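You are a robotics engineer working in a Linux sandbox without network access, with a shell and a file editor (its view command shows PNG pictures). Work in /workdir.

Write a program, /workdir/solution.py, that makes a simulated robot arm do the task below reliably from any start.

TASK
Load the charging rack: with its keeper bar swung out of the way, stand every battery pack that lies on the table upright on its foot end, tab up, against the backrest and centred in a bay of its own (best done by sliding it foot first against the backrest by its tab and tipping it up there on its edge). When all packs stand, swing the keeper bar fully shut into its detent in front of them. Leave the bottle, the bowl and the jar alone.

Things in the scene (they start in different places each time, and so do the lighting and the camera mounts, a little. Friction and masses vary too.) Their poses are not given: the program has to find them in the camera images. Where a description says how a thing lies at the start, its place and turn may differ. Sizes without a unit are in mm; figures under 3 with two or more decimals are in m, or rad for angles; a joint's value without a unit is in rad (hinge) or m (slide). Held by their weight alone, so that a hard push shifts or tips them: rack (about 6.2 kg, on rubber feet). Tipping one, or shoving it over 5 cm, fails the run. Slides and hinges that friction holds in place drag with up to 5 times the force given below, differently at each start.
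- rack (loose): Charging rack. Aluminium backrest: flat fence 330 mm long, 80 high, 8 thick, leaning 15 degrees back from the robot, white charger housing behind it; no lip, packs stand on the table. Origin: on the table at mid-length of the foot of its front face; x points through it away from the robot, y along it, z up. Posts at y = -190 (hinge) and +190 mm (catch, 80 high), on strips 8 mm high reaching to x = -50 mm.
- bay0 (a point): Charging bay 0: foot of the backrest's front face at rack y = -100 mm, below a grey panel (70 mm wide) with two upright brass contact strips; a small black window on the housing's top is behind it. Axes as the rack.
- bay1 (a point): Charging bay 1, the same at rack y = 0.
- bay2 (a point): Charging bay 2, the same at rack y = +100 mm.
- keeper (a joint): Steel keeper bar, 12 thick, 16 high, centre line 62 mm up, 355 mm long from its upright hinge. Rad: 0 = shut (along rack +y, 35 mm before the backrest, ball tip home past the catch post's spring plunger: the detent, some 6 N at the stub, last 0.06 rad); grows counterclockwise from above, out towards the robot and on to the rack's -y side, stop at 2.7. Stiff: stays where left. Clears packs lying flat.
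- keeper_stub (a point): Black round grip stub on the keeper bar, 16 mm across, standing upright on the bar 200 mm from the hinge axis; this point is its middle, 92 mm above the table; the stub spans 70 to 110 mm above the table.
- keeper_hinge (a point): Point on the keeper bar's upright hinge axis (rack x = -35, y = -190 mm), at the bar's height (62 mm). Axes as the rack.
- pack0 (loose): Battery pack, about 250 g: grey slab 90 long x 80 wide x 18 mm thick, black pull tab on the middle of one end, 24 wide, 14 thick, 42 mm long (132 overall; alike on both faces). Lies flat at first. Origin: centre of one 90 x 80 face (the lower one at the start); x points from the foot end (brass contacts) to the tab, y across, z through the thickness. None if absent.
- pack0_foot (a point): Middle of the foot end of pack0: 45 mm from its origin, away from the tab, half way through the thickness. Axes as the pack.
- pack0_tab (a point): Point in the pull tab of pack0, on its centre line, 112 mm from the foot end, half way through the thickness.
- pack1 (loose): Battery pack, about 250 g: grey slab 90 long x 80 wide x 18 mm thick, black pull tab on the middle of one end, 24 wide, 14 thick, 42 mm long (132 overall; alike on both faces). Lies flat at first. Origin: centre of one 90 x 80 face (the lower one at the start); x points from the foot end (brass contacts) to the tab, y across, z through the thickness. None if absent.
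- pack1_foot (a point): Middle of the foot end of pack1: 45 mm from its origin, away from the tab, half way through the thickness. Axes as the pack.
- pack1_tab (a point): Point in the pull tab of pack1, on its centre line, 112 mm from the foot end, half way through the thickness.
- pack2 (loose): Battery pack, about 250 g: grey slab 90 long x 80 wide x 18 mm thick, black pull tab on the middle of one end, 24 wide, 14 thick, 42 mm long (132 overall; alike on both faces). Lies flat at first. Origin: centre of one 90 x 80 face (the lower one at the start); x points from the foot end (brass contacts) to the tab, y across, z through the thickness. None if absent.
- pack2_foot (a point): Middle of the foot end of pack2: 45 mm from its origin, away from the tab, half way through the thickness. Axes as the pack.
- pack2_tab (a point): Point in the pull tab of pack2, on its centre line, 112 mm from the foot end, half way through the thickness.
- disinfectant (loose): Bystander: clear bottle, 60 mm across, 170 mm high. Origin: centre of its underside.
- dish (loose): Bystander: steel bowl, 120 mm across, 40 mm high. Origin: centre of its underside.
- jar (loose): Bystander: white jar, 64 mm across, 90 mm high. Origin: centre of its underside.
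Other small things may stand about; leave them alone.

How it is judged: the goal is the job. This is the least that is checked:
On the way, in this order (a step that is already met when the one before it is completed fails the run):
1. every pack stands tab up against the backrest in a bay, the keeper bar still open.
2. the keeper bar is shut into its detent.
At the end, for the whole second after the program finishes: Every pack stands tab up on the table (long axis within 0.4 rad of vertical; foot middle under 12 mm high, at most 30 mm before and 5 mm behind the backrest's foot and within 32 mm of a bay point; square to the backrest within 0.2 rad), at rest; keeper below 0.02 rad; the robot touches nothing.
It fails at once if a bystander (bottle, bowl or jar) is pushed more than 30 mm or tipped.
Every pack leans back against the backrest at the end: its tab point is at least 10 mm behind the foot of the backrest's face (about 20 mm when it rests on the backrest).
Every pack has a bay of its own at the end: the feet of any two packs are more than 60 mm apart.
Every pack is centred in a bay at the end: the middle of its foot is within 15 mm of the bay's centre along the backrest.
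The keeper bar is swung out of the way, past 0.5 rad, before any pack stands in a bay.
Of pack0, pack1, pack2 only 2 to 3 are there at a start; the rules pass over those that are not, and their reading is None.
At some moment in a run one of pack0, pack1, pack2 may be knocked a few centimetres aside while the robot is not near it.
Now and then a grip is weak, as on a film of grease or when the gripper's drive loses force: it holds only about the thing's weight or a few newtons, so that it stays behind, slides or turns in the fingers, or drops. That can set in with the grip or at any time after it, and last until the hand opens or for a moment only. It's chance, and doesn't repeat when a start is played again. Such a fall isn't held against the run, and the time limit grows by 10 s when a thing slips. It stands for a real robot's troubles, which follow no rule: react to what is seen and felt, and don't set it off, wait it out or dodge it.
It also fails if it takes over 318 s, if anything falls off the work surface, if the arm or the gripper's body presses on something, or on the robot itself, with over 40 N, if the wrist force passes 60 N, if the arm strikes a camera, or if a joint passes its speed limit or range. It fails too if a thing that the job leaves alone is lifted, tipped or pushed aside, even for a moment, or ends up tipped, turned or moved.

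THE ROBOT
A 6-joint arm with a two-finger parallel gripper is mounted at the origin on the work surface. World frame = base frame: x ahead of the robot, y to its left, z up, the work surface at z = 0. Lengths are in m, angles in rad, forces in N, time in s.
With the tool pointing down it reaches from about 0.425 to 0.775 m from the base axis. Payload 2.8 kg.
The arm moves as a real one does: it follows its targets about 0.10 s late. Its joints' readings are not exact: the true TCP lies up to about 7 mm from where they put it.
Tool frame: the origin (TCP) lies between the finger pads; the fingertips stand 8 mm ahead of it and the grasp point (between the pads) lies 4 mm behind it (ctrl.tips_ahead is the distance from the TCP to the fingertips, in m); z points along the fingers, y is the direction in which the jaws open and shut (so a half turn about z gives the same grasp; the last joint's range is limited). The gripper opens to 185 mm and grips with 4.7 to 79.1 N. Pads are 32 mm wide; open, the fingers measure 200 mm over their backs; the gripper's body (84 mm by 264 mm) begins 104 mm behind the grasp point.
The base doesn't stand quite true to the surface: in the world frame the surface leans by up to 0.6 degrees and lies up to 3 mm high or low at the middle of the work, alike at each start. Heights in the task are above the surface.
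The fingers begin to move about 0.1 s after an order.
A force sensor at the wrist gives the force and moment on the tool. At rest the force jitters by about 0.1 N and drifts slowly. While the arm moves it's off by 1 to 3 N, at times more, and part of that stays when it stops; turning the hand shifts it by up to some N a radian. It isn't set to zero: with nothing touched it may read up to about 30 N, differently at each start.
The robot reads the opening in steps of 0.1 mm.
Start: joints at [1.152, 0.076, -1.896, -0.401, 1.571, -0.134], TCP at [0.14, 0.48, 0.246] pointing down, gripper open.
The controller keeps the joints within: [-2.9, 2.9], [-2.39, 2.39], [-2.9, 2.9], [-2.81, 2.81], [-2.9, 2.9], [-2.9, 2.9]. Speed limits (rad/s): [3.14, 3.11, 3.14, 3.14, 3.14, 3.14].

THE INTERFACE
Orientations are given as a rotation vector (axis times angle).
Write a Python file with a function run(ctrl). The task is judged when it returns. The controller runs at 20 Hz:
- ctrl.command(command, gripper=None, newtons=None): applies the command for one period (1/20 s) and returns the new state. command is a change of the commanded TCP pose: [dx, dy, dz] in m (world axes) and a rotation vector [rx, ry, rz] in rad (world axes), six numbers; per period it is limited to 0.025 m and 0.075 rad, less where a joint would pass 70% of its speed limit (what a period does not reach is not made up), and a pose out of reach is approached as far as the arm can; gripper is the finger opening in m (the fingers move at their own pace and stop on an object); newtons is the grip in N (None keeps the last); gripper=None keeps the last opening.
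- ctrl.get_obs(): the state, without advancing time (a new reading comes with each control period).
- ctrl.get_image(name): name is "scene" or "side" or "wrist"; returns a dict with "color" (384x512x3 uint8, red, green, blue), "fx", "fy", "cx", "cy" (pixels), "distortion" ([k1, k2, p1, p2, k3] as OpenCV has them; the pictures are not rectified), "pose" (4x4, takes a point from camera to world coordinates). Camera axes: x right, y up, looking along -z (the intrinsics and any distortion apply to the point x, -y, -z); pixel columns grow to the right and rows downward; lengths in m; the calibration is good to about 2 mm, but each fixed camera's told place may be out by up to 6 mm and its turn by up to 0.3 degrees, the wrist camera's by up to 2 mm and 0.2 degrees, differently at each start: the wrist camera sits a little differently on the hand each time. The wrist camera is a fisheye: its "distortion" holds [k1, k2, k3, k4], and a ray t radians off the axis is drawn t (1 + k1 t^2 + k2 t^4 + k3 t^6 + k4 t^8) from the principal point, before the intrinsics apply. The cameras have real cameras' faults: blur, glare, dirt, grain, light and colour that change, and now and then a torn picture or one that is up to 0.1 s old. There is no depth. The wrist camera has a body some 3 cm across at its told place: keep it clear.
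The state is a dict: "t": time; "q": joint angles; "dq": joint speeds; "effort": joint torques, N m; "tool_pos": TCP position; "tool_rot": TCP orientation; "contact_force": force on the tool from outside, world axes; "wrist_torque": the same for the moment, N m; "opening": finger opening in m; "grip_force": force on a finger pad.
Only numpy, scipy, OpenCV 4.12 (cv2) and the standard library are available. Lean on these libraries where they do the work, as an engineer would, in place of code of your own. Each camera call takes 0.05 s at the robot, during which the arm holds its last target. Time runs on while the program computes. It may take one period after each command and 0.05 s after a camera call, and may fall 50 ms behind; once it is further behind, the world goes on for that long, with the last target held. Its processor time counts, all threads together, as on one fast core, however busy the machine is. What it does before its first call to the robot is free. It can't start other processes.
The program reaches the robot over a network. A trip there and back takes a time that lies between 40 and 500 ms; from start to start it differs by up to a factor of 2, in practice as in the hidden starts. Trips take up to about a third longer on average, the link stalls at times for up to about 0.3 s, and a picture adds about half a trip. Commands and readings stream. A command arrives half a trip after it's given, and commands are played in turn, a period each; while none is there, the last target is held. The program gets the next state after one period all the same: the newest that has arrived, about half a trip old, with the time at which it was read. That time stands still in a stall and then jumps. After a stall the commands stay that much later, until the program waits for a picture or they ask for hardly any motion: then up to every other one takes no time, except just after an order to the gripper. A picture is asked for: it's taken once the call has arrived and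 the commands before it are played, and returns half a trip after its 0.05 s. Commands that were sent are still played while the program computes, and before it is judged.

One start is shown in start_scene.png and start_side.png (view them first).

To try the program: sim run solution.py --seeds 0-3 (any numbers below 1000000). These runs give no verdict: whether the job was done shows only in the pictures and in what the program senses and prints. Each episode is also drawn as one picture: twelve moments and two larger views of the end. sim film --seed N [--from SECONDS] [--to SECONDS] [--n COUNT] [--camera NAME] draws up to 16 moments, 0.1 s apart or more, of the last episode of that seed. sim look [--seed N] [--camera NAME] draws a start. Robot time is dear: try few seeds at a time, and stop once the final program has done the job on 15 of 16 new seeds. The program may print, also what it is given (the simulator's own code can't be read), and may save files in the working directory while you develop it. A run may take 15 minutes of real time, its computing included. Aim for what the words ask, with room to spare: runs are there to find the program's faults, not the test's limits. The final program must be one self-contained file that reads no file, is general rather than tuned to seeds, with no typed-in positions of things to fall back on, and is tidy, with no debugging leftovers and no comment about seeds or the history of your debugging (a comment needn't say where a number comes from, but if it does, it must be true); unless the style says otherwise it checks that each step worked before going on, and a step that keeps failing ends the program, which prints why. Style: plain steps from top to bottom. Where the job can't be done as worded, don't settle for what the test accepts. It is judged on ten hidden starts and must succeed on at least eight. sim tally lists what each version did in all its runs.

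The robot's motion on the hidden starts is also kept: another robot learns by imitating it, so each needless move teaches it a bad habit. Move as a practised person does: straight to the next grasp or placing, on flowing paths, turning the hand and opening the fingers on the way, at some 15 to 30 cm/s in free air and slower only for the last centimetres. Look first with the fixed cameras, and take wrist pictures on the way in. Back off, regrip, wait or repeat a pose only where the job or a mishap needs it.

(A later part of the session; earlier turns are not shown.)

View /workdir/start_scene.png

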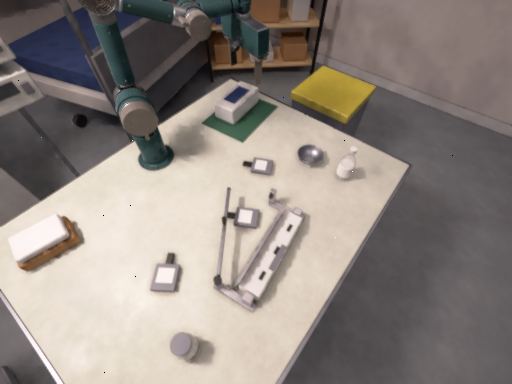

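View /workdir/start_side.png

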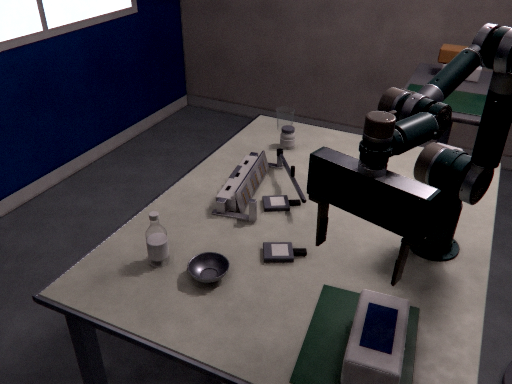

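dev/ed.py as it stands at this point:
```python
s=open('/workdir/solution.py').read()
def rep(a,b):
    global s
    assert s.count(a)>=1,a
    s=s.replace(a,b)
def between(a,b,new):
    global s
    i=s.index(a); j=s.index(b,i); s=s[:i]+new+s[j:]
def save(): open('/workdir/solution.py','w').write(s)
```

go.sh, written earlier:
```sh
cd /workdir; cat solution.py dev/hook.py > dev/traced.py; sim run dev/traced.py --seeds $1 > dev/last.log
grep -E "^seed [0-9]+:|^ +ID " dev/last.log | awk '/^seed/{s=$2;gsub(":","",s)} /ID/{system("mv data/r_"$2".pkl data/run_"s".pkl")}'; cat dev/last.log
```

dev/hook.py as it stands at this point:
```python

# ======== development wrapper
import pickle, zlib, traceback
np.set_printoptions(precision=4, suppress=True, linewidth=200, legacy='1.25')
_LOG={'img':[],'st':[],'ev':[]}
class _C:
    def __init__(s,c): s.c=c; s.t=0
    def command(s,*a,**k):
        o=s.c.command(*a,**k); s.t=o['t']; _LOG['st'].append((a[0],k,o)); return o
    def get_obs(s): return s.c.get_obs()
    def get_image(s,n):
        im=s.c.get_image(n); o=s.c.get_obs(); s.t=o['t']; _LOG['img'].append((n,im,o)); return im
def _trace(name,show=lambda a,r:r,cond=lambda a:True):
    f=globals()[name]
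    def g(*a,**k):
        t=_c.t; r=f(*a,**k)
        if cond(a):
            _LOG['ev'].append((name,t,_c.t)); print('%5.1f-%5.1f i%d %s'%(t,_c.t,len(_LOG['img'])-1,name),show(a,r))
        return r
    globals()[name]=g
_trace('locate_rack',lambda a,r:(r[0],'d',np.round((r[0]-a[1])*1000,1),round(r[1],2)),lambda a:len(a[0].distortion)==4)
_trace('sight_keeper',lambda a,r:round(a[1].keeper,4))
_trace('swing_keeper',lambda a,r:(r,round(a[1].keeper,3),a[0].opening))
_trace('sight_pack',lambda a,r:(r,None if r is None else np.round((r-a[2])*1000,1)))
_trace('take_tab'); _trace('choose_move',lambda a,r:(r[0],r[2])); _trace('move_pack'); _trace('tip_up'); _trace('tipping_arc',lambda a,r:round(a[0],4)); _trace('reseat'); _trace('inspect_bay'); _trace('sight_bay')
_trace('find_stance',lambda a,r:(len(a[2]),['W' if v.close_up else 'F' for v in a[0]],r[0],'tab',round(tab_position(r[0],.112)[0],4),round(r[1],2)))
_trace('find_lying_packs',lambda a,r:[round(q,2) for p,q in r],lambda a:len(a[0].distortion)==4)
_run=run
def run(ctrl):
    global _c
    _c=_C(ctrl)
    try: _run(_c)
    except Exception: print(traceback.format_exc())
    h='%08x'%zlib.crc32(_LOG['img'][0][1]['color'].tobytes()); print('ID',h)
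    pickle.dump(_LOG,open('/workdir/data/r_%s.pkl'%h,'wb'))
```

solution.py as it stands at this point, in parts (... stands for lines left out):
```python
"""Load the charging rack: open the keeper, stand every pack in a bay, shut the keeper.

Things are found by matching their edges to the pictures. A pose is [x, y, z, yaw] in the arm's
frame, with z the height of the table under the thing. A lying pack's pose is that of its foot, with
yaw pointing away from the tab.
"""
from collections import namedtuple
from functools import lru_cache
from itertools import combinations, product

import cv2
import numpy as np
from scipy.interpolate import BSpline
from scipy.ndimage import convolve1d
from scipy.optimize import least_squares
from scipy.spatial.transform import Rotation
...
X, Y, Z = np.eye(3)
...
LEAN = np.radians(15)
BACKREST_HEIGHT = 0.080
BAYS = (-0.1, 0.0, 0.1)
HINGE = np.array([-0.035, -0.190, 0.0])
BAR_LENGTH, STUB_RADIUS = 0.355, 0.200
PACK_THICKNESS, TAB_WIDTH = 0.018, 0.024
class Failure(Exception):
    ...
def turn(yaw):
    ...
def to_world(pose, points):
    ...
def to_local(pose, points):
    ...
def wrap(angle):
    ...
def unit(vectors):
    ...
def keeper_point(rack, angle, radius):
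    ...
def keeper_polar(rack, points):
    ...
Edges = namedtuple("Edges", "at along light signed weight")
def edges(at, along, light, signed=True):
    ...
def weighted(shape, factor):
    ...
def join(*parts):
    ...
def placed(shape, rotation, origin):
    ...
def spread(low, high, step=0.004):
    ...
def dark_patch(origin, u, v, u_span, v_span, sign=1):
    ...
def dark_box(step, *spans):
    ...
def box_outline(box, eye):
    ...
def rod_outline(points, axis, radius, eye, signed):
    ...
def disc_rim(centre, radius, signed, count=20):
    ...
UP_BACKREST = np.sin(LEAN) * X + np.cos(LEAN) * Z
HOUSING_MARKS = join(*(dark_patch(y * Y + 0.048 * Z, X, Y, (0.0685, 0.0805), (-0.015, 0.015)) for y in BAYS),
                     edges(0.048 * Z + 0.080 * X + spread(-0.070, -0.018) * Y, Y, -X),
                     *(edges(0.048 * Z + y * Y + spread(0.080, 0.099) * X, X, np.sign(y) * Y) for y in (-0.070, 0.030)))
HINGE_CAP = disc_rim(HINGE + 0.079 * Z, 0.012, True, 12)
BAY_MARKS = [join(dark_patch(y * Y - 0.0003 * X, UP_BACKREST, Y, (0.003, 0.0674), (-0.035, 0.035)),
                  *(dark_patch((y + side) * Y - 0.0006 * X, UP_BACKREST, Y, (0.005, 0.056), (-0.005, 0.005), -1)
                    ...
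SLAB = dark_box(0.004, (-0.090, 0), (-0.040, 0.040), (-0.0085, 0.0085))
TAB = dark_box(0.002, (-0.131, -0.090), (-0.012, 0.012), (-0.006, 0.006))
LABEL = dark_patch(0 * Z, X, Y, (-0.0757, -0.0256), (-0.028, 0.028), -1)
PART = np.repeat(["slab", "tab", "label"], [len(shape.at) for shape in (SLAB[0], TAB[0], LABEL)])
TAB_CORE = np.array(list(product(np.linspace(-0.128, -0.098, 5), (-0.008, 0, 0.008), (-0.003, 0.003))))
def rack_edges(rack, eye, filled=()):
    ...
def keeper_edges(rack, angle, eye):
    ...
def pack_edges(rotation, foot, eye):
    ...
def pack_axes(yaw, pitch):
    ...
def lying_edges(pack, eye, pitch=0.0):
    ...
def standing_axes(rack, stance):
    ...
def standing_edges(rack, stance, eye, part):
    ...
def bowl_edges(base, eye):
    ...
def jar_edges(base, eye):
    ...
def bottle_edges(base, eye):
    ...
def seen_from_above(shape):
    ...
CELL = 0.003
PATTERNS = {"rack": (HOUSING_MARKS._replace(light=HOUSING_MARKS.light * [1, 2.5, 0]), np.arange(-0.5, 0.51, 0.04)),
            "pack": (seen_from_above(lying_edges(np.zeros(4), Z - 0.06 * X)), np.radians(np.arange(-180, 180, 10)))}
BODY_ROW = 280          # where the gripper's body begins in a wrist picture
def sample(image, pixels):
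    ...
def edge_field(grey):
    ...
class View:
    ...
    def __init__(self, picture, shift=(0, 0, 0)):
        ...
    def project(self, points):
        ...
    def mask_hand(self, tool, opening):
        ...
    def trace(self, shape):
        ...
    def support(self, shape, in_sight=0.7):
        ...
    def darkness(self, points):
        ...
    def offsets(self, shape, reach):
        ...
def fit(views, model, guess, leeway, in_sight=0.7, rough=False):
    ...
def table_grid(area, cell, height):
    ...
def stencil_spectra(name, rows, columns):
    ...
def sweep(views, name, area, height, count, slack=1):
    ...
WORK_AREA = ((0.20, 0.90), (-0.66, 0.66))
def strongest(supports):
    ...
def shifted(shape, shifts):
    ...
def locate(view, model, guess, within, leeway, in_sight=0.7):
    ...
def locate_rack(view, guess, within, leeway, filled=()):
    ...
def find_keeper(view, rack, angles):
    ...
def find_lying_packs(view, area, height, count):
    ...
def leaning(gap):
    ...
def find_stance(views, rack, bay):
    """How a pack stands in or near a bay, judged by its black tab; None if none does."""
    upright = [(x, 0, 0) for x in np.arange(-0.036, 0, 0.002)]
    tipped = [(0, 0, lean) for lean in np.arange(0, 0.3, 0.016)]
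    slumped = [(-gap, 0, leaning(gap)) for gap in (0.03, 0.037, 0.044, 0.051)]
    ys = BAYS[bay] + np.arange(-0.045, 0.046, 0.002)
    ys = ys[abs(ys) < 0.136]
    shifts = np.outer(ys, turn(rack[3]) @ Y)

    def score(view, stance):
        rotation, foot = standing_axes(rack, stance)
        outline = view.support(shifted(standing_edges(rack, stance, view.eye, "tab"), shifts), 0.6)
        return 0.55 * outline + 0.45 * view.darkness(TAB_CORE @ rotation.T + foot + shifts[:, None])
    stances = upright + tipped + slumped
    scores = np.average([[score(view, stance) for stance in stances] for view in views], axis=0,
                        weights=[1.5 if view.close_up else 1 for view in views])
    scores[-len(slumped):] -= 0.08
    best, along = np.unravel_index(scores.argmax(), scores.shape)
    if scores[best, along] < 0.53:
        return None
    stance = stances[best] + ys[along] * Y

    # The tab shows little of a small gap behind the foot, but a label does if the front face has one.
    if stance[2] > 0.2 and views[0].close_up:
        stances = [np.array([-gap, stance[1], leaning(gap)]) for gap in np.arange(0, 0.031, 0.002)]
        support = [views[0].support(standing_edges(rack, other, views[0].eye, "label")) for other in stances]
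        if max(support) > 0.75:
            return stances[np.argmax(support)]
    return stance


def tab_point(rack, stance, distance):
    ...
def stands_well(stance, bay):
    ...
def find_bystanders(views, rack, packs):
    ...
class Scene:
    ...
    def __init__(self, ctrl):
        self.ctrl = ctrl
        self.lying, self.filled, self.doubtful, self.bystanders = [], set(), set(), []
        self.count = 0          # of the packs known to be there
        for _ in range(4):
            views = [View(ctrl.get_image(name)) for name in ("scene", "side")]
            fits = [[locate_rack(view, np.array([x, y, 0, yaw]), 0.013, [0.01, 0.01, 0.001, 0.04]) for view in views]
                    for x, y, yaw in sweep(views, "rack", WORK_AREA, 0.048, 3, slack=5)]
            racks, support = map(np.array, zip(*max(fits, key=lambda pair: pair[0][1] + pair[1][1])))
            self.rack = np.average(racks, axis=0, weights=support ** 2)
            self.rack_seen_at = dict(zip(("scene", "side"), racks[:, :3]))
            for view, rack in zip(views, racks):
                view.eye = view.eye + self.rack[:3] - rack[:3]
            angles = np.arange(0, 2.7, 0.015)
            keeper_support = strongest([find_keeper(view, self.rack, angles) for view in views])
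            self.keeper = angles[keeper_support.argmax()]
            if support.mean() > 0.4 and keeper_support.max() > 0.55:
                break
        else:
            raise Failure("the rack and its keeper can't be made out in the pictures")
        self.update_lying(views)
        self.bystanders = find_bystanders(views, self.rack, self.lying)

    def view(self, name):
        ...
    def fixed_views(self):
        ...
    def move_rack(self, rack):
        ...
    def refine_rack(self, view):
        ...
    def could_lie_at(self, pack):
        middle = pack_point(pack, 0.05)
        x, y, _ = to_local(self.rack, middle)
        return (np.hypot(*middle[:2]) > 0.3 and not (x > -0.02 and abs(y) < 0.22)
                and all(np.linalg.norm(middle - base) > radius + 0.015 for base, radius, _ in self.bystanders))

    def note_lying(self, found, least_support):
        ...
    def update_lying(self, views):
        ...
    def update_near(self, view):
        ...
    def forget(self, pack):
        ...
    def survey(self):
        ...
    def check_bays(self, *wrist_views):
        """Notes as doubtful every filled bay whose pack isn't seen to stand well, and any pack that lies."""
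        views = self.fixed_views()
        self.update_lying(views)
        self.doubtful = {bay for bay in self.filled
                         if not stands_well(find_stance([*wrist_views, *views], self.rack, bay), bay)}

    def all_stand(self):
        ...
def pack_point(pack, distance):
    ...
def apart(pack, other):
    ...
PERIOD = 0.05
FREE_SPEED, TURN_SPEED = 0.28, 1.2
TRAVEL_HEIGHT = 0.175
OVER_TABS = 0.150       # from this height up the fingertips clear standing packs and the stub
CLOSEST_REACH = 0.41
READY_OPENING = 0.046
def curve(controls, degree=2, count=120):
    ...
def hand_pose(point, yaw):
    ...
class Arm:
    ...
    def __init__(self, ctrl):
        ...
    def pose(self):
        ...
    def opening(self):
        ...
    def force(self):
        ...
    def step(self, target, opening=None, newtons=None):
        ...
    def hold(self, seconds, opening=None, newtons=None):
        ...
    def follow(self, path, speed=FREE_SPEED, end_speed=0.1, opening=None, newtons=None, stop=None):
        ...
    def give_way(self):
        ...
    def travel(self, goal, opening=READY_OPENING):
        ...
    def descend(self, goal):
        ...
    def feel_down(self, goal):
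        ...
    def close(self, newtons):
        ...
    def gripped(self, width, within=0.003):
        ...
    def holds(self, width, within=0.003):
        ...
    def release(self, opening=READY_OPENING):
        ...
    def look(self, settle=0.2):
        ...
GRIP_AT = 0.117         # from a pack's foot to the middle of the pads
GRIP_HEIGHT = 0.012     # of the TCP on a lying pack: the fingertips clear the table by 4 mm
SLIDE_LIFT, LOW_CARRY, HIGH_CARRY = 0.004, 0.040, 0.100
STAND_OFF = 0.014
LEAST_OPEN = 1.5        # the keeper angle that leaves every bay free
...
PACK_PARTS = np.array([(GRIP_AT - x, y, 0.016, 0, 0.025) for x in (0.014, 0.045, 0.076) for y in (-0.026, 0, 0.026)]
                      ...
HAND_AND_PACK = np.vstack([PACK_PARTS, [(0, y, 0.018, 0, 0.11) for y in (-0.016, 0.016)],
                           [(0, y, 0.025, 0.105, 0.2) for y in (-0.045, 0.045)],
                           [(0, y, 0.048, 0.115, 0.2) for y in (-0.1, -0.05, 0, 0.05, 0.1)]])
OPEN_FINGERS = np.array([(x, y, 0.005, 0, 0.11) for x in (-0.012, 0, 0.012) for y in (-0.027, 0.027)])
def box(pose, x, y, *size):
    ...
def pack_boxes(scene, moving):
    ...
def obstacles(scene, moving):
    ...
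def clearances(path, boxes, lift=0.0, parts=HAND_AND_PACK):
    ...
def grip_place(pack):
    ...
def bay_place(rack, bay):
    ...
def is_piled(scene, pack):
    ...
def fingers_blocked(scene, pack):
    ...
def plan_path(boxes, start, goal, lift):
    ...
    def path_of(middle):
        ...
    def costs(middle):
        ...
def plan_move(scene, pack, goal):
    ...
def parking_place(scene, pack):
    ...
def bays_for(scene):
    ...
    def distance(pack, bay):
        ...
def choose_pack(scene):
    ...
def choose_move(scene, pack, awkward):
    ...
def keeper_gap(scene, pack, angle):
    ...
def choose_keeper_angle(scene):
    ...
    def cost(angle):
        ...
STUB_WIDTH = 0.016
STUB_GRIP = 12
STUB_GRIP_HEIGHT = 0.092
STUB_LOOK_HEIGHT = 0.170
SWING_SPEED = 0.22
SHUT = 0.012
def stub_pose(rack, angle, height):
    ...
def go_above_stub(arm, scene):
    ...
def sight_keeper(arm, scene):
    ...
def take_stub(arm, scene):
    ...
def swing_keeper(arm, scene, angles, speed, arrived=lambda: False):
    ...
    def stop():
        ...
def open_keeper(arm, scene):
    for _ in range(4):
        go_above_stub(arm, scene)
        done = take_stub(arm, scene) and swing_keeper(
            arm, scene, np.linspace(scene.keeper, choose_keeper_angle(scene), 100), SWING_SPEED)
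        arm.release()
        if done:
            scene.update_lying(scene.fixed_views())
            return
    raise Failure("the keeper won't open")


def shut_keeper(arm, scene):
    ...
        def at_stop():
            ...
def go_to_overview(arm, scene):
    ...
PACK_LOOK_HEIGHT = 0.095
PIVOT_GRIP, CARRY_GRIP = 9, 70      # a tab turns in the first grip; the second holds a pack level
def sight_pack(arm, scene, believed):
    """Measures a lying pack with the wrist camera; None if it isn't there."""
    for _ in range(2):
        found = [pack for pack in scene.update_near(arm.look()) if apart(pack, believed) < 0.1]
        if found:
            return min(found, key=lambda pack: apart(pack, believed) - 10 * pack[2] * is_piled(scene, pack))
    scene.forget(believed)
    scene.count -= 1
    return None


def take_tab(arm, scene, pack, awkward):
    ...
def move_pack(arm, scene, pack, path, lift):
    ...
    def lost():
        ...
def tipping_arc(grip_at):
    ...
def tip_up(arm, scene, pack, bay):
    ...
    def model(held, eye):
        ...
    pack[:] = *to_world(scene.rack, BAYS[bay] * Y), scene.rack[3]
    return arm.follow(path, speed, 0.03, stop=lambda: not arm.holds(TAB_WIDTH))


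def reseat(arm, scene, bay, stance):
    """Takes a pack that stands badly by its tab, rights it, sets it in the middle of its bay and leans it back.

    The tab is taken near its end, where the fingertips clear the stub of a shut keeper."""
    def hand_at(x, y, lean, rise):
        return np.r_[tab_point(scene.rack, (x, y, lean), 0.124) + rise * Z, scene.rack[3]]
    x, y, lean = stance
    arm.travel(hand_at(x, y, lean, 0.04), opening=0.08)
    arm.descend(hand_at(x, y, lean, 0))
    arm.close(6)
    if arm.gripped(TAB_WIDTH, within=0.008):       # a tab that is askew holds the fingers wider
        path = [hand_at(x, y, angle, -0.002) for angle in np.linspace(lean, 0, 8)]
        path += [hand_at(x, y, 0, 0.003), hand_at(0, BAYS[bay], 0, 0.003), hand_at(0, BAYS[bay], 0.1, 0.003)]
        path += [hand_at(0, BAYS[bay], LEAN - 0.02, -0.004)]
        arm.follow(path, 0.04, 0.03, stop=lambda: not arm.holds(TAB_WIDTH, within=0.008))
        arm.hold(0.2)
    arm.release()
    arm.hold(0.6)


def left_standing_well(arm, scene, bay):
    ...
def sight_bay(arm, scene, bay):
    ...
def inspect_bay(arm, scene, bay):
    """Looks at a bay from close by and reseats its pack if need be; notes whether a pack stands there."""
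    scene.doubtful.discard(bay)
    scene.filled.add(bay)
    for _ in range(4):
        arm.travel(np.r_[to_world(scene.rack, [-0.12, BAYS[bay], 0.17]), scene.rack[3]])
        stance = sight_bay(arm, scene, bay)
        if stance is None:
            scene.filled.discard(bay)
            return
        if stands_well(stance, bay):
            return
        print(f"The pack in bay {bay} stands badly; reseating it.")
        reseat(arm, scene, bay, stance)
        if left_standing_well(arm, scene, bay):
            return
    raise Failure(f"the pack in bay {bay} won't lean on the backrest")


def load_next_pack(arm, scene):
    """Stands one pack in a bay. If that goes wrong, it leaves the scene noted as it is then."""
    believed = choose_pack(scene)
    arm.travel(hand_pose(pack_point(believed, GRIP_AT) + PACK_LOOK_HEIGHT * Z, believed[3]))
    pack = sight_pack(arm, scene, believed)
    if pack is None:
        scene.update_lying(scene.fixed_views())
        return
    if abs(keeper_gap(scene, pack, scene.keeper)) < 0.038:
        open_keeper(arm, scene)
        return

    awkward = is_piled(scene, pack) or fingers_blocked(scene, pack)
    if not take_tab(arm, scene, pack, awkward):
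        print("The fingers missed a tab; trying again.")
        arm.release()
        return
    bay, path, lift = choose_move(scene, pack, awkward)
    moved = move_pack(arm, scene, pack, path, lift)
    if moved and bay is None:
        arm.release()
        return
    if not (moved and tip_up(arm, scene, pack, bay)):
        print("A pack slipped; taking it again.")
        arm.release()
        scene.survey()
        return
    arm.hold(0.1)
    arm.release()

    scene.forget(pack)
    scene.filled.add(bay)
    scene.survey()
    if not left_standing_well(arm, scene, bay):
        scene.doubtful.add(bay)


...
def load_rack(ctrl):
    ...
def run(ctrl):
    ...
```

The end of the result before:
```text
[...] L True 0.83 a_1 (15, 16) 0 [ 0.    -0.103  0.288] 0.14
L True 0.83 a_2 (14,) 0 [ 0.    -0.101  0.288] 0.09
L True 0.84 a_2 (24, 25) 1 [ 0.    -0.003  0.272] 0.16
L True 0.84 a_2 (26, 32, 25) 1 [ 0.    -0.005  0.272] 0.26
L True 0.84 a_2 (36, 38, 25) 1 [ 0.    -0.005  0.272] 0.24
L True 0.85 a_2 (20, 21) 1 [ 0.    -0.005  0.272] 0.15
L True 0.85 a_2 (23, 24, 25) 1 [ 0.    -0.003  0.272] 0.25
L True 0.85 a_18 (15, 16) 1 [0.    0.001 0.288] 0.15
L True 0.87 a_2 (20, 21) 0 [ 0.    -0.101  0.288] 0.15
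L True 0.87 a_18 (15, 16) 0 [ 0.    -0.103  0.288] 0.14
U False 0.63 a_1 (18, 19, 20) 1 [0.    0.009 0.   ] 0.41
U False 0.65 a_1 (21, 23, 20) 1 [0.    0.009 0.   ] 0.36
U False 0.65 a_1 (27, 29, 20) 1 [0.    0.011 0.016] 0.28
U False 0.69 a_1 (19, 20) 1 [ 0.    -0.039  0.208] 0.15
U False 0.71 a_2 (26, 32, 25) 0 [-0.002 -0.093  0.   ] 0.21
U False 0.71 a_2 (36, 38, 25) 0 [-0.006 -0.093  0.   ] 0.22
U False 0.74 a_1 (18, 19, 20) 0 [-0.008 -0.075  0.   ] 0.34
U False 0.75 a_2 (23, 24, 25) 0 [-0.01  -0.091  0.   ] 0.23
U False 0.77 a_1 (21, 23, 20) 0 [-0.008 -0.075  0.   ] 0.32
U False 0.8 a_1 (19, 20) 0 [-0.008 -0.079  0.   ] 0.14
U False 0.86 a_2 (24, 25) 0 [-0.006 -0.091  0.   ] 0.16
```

```bash
cd /workdir && python3 - <<'E'
import sys; sys.path.insert(0,'dev')
import ed
from ed import rep,between,save
rep("scores[best, along] < 0.53","scores[best, along] < 0.58")
rep('''        self.count = 0          # of the packs known to be there
''','''        self.count = 0                      # of the packs known to be there
        self.false_alarms = Counter()       # how often each bay was doubted, but proved sound from close by
        self.empty_places = []              # where a pack was believed to lie, but wasn't seen from close by
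''')
rep("from collections import namedtuple","from collections import Counter, namedtuple")
rep('''        self.doubtful = {bay for bay in self.filled
                         if not''','''        self.doubtful = {bay for bay in self.filled if self.false_alarms[bay] <= len(wrist_views)
                         and not''')
rep('''        return (np.hypot(*middle[:2]) > 0.3 and not (x > -0.02 and abs(y) < 0.22)
''','''        return (np.hypot(*middle[:2]) > 0.3 and not (x > -0.02 and abs(y) < 0.22)
                and sum(apart(pack, place) < 0.02 for place in self.empty_places) < 2
''')
rep('''    scene.count -= 1
''','''    scene.empty_places.append(believed)
    scene.count -= 1
''')
rep('''    The tab is taken near its end, where the fingertips clear the stub of a shut keeper."""''','''    The tab is taken near its end, where the fingertips clear the stub of a shut keeper. False if there is no tab."""''')
rep('''    if arm.gripped(TAB_WIDTH, within=0.008):       # a tab that is askew holds the fingers wider
''','''    found = arm.gripped(TAB_WIDTH, within=0.008)        # a tab that is askew holds the fingers wider
    if found:
''')
rep('''    arm.release()
    arm.hold(0.6)
''','''    arm.release()
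    arm.hold(0.6)
    return found
''')
between("    scene.doubtful.discard(bay)\n    scene.filled.add(bay)","def load_next_pack(",'''    scene.doubtful.discard(bay)
    scene.filled.add(bay)
    misses = 0
    for _ in range(5):
        arm.travel(np.r_[to_world(scene.rack, [-0.12, BAYS[bay], 0.17]), scene.rack[3]])
        stance = sight_bay(arm, scene, bay)
        if stands_well(stance, bay):
            scene.false_alarms[bay] += 1
            return
        if stance is None or misses == 2:
            scene.filled.discard(bay)
            return
        print(f"The pack in bay {bay} stands badly; reseating it.")
        if not reseat(arm, scene, bay, stance):
            misses += 1
        elif left_standing_well(arm, scene, bay):
            return
    raise Failure(f"the pack in bay {bay} won't lean on the backrest")


''')
save()
E
sed -i "s/^_trace('find_stance'.*/_trace('find_stance',lambda a,r:(a[2],''.join('W' if v.close_up else 'F' for v in a[0]),r,stands_well(r,a[2])))/; s/lambda a:len(a\[0\].distortion)==4)\$/lambda a:False)/" dev/hook.py; bash dev/go.sh 1,2
```

```text
seed 1: ran (63.93 s, 4.44 s of it while the program computed)
  peaks (forces smoothed over 0.04 s; joint_speed as a share of its limit): {'wrist_N': 23.2, 'joint_speed': 0.49}
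  printed:
      4.3-  4.7 i2 sight_keeper 0.3422
      6.3-  8.4 i2 swing_keeper (True, 2.02, 0.015743999999999998)
     11.2- 11.6 i5 sight_pack (array([ 0.5424, -0.1238, -0.0045, -0.2246]), array([ -4.1,   1.5,   3.1, -10.7]))
     11.6- 13.3 i6 take_tab True
     13.3- 13.3 i6 choose_move (1, 0.004)
     13.3- 14.6 i6 move_pack True
     15.0- 15.0 i7 tipping_arc 0.1169
     14.6- 17.7 i7 tip_up True
     18.4- 18.4 i9 find_stance (1, 'W', array([ 0.   , -0.001,  0.288]), True)
     21.1- 21.5 i10 sight_pack (array([ 0.4355, -0.3768, -0.0048, -0.681 ]), array([-0.5,  3.4,  1.1, -6. ]))
     21.5- 23.2 i11 take_tab True
     23.2- 23.2 i11 choose_move (0, 0.004)
     23.2- 25.2 i11 move_pack True
     25.6- 25.6 i12 tipping_arc 0.1175
     25.2- 28.4 i12 tip_up True
     29.1- 29.1 i14 find_stance (0, 'W', array([ 0.   , -0.101,  0.288]), True)
     31.4- 31.4 i16 find_stance (0, 'FF', array([ 0.   , -0.103,  0.288]), True)
     31.4- 31.4 i16 find_stance (1, 'FF', array([ 0.   , -0.001,  0.288]), True)
     31.4- 31.9 i17 sight_keeper 2.0021
     33.6- 36.9 i17 swing_keeper (False, -0.014, 0.015872)
     38.5- 38.8 i18 sight_keeper 0.0003
     39.4- 39.4 i20 find_stance (0, 'WFF', array([-0.01 , -0.069,  0.   ]), False)
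     39.4- 39.4 i20 find_stance (1, 'WFF', None, False)
     42.5- 42.5 i23 find_stance (0, 'WFF', array([-0.008, -0.077,  0.   ]), False)
     43.3- 43.3 i26 find_stance (0, 'WFF', array([ 0.   , -0.091,  0.   ]), False)
     44.2- 44.2 i29 find_stance (0, 'WFF', array([ 0.   , -0.091,  0.   ]), False)
     41.7- 44.2 i29 sight_bay [ 0.    -0.091  0.   ]
    The pack in bay 0 stands badly; reseating it.
     44.2- 49.9 i29 reseat True
     50.1- 50.1 i30 find_stance (0, 'W', array([ 0.   , -0.101,  0.288]), True)
     39.4- 50.1 i30 inspect_bay None
     52.4- 52.4 i33 find_stance (1, 'WFF', array([0.   , 0.007, 0.016]), False)
     53.4- 53.4 i36 find_stance (1, 'WFF', array([0.   , 0.007, 0.016]), False)
     51.7- 53.4 i36 sight_bay [0.    0.007 0.016]
    The pack in bay 1 stands badly; reseating it.
     53.4- 59.1 i36 reseat True
     59.3- 59.3 i37 find_stance (1, 'W', array([0.   , 0.001, 0.288]), True)
     50.1- 59.3 i37 inspect_bay None
     61.3- 61.7 i38 sight_keeper 0.0006
     62.0- 62.0 i40 find_stance (0, 'WFF', array([-0.004 , -0.099 ,  0.3078]), True)
     62.0- 62.0 i40 find_stance (1, 'WFF', array([0.   , 0.001, 0.256]), True)
    Done: 2 packs stand in the rack and the keeper is shut.
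    ID f3f1b000
seed 2: ran (71.57 s, 4.77 s of it while the program computed)
  peaks (forces smoothed over 0.04 s; joint_speed as a share of its limit): {'wrist_N': 26.2, 'joint_speed': 0.5}
  printed:
      5.0-  5.5 i2 sight_keeper 0.5101
      7.3-  9.1 i2 swing_keeper (True, 1.9, 0.015616)
     12.6- 13.1 i5 sight_pack (array([ 0.5553,  0.0017, -0.0055, -0.4527]), array([-1.4, -1.8,  1.5, -3. ]))
     13.1- 15.0 i6 take_tab True
     15.0- 15.0 i6 choose_move (1, 0.004)
     15.0- 16.4 i6 move_pack True
     17.0- 17.0 i7 tipping_arc 0.1168
     16.4- 19.8 i7 tip_up True
     20.7- 20.7 i9 find_stance (1, 'W', array([ 0.   , -0.003,  0.288]), True)
     23.0- 23.5 i10 sight_pack (array([ 0.4965, -0.2628, -0.004 , -0.453 ]), array([ -2.4,   1.5,   0.5, -15.7]))
     23.5- 25.5 i11 take_tab True
     25.5- 25.5 i11 choose_move (0, 0.004)
     25.5- 26.9 i11 move_pack True
     27.4- 27.4 i12 tipping_arc 0.1172
     26.9- 30.1 i12 tip_up True
     31.1- 31.1 i14 find_stance (0, 'W', array([ 0.   , -0.101,  0.288]), True)
     34.4- 34.9 i15 sight_pack (array([ 0.5165,  0.4057, -0.0093,  0.2885]), array([-0.1, -1. , -2.6, -2.2]))
     34.9- 36.8 i16 take_tab True
     36.8- 36.8 i16 choose_move (2, 0.004)
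     36.8- 39.4 i16 move_pack True
     40.0- 40.0 i17 tipping_arc 0.117
     39.4- 42.6 i17 tip_up True
     43.6- 43.6 i19 find_stance (2, 'W', array([0.   , 0.101, 0.288]), True)
     46.8- 46.8 i21 find_stance (0, 'FF', array([ 0.   , -0.101,  0.288]), True)
     46.8- 46.8 i21 find_stance (1, 'FF', array([ 0.   , -0.003,  0.272]), True)
     46.8- 46.8 i21 find_stance (2, 'FF', array([0.   , 0.099, 0.272]), True)
     46.8- 47.5 i22 sight_keeper 1.8798
     49.2- 53.1 i22 swing_keeper (False, -0.02, 0.015743999999999998)
     54.6- 55.1 i23 sight_keeper 0.0019
     55.7- 55.7 i25 find_stance (0, 'WFF', array([-0.012, -0.087,  0.   ]), False)
     55.7- 55.7 i25 find_stance (1, 'WFF', array([ 0.   , -0.003,  0.256]), True)
     55.7- 55.7 i25 find_stance (2, 'WFF', array([0.   , 0.099, 0.272]), True)
     59.0- 59.0 i28 find_stance (0, 'WFF', array([-0.006, -0.091,  0.   ]), False)
     60.2- 60.2 i31 find_stance (0, 'WFF', array([-0.004, -0.091,  0.   ]), False)
     57.9- 60.2 i31 sight_bay [-0.004 -0.091  0.   ]
    The pack in bay 0 stands badly; reseating it.
     60.2- 66.0 i31 reseat True
     66.3- 66.3 i32 find_stance (0, 'W', array([ 0.   , -0.103,  0.288]), True)
     55.7- 66.3 i32 inspect_bay None
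     68.4- 68.9 i33 sight_keeper -0.0095
     69.5- 69.5 i35 find_stance (0, 'WFF', array([-0.006 , -0.101 ,  0.3304]), True)
     69.5- 69.5 i35 find_stance (1, 'WFF', array([ 0.   , -0.003,  0.256]), True)
     69.5- 69.5 i35 find_stance (2, 'WFF', array([0.   , 0.099, 0.272]), True)
    Done: 3 packs stand in the rack and the keeper is shut.
    ID 7bb2ccab
seed 1 drawn, picture: /workdir/pics/film_52_1.png
seed 2 drawn, picture: /workdir/pics/film_52_2.png
2 run
```

View /workdir/pics/film_52_2.png

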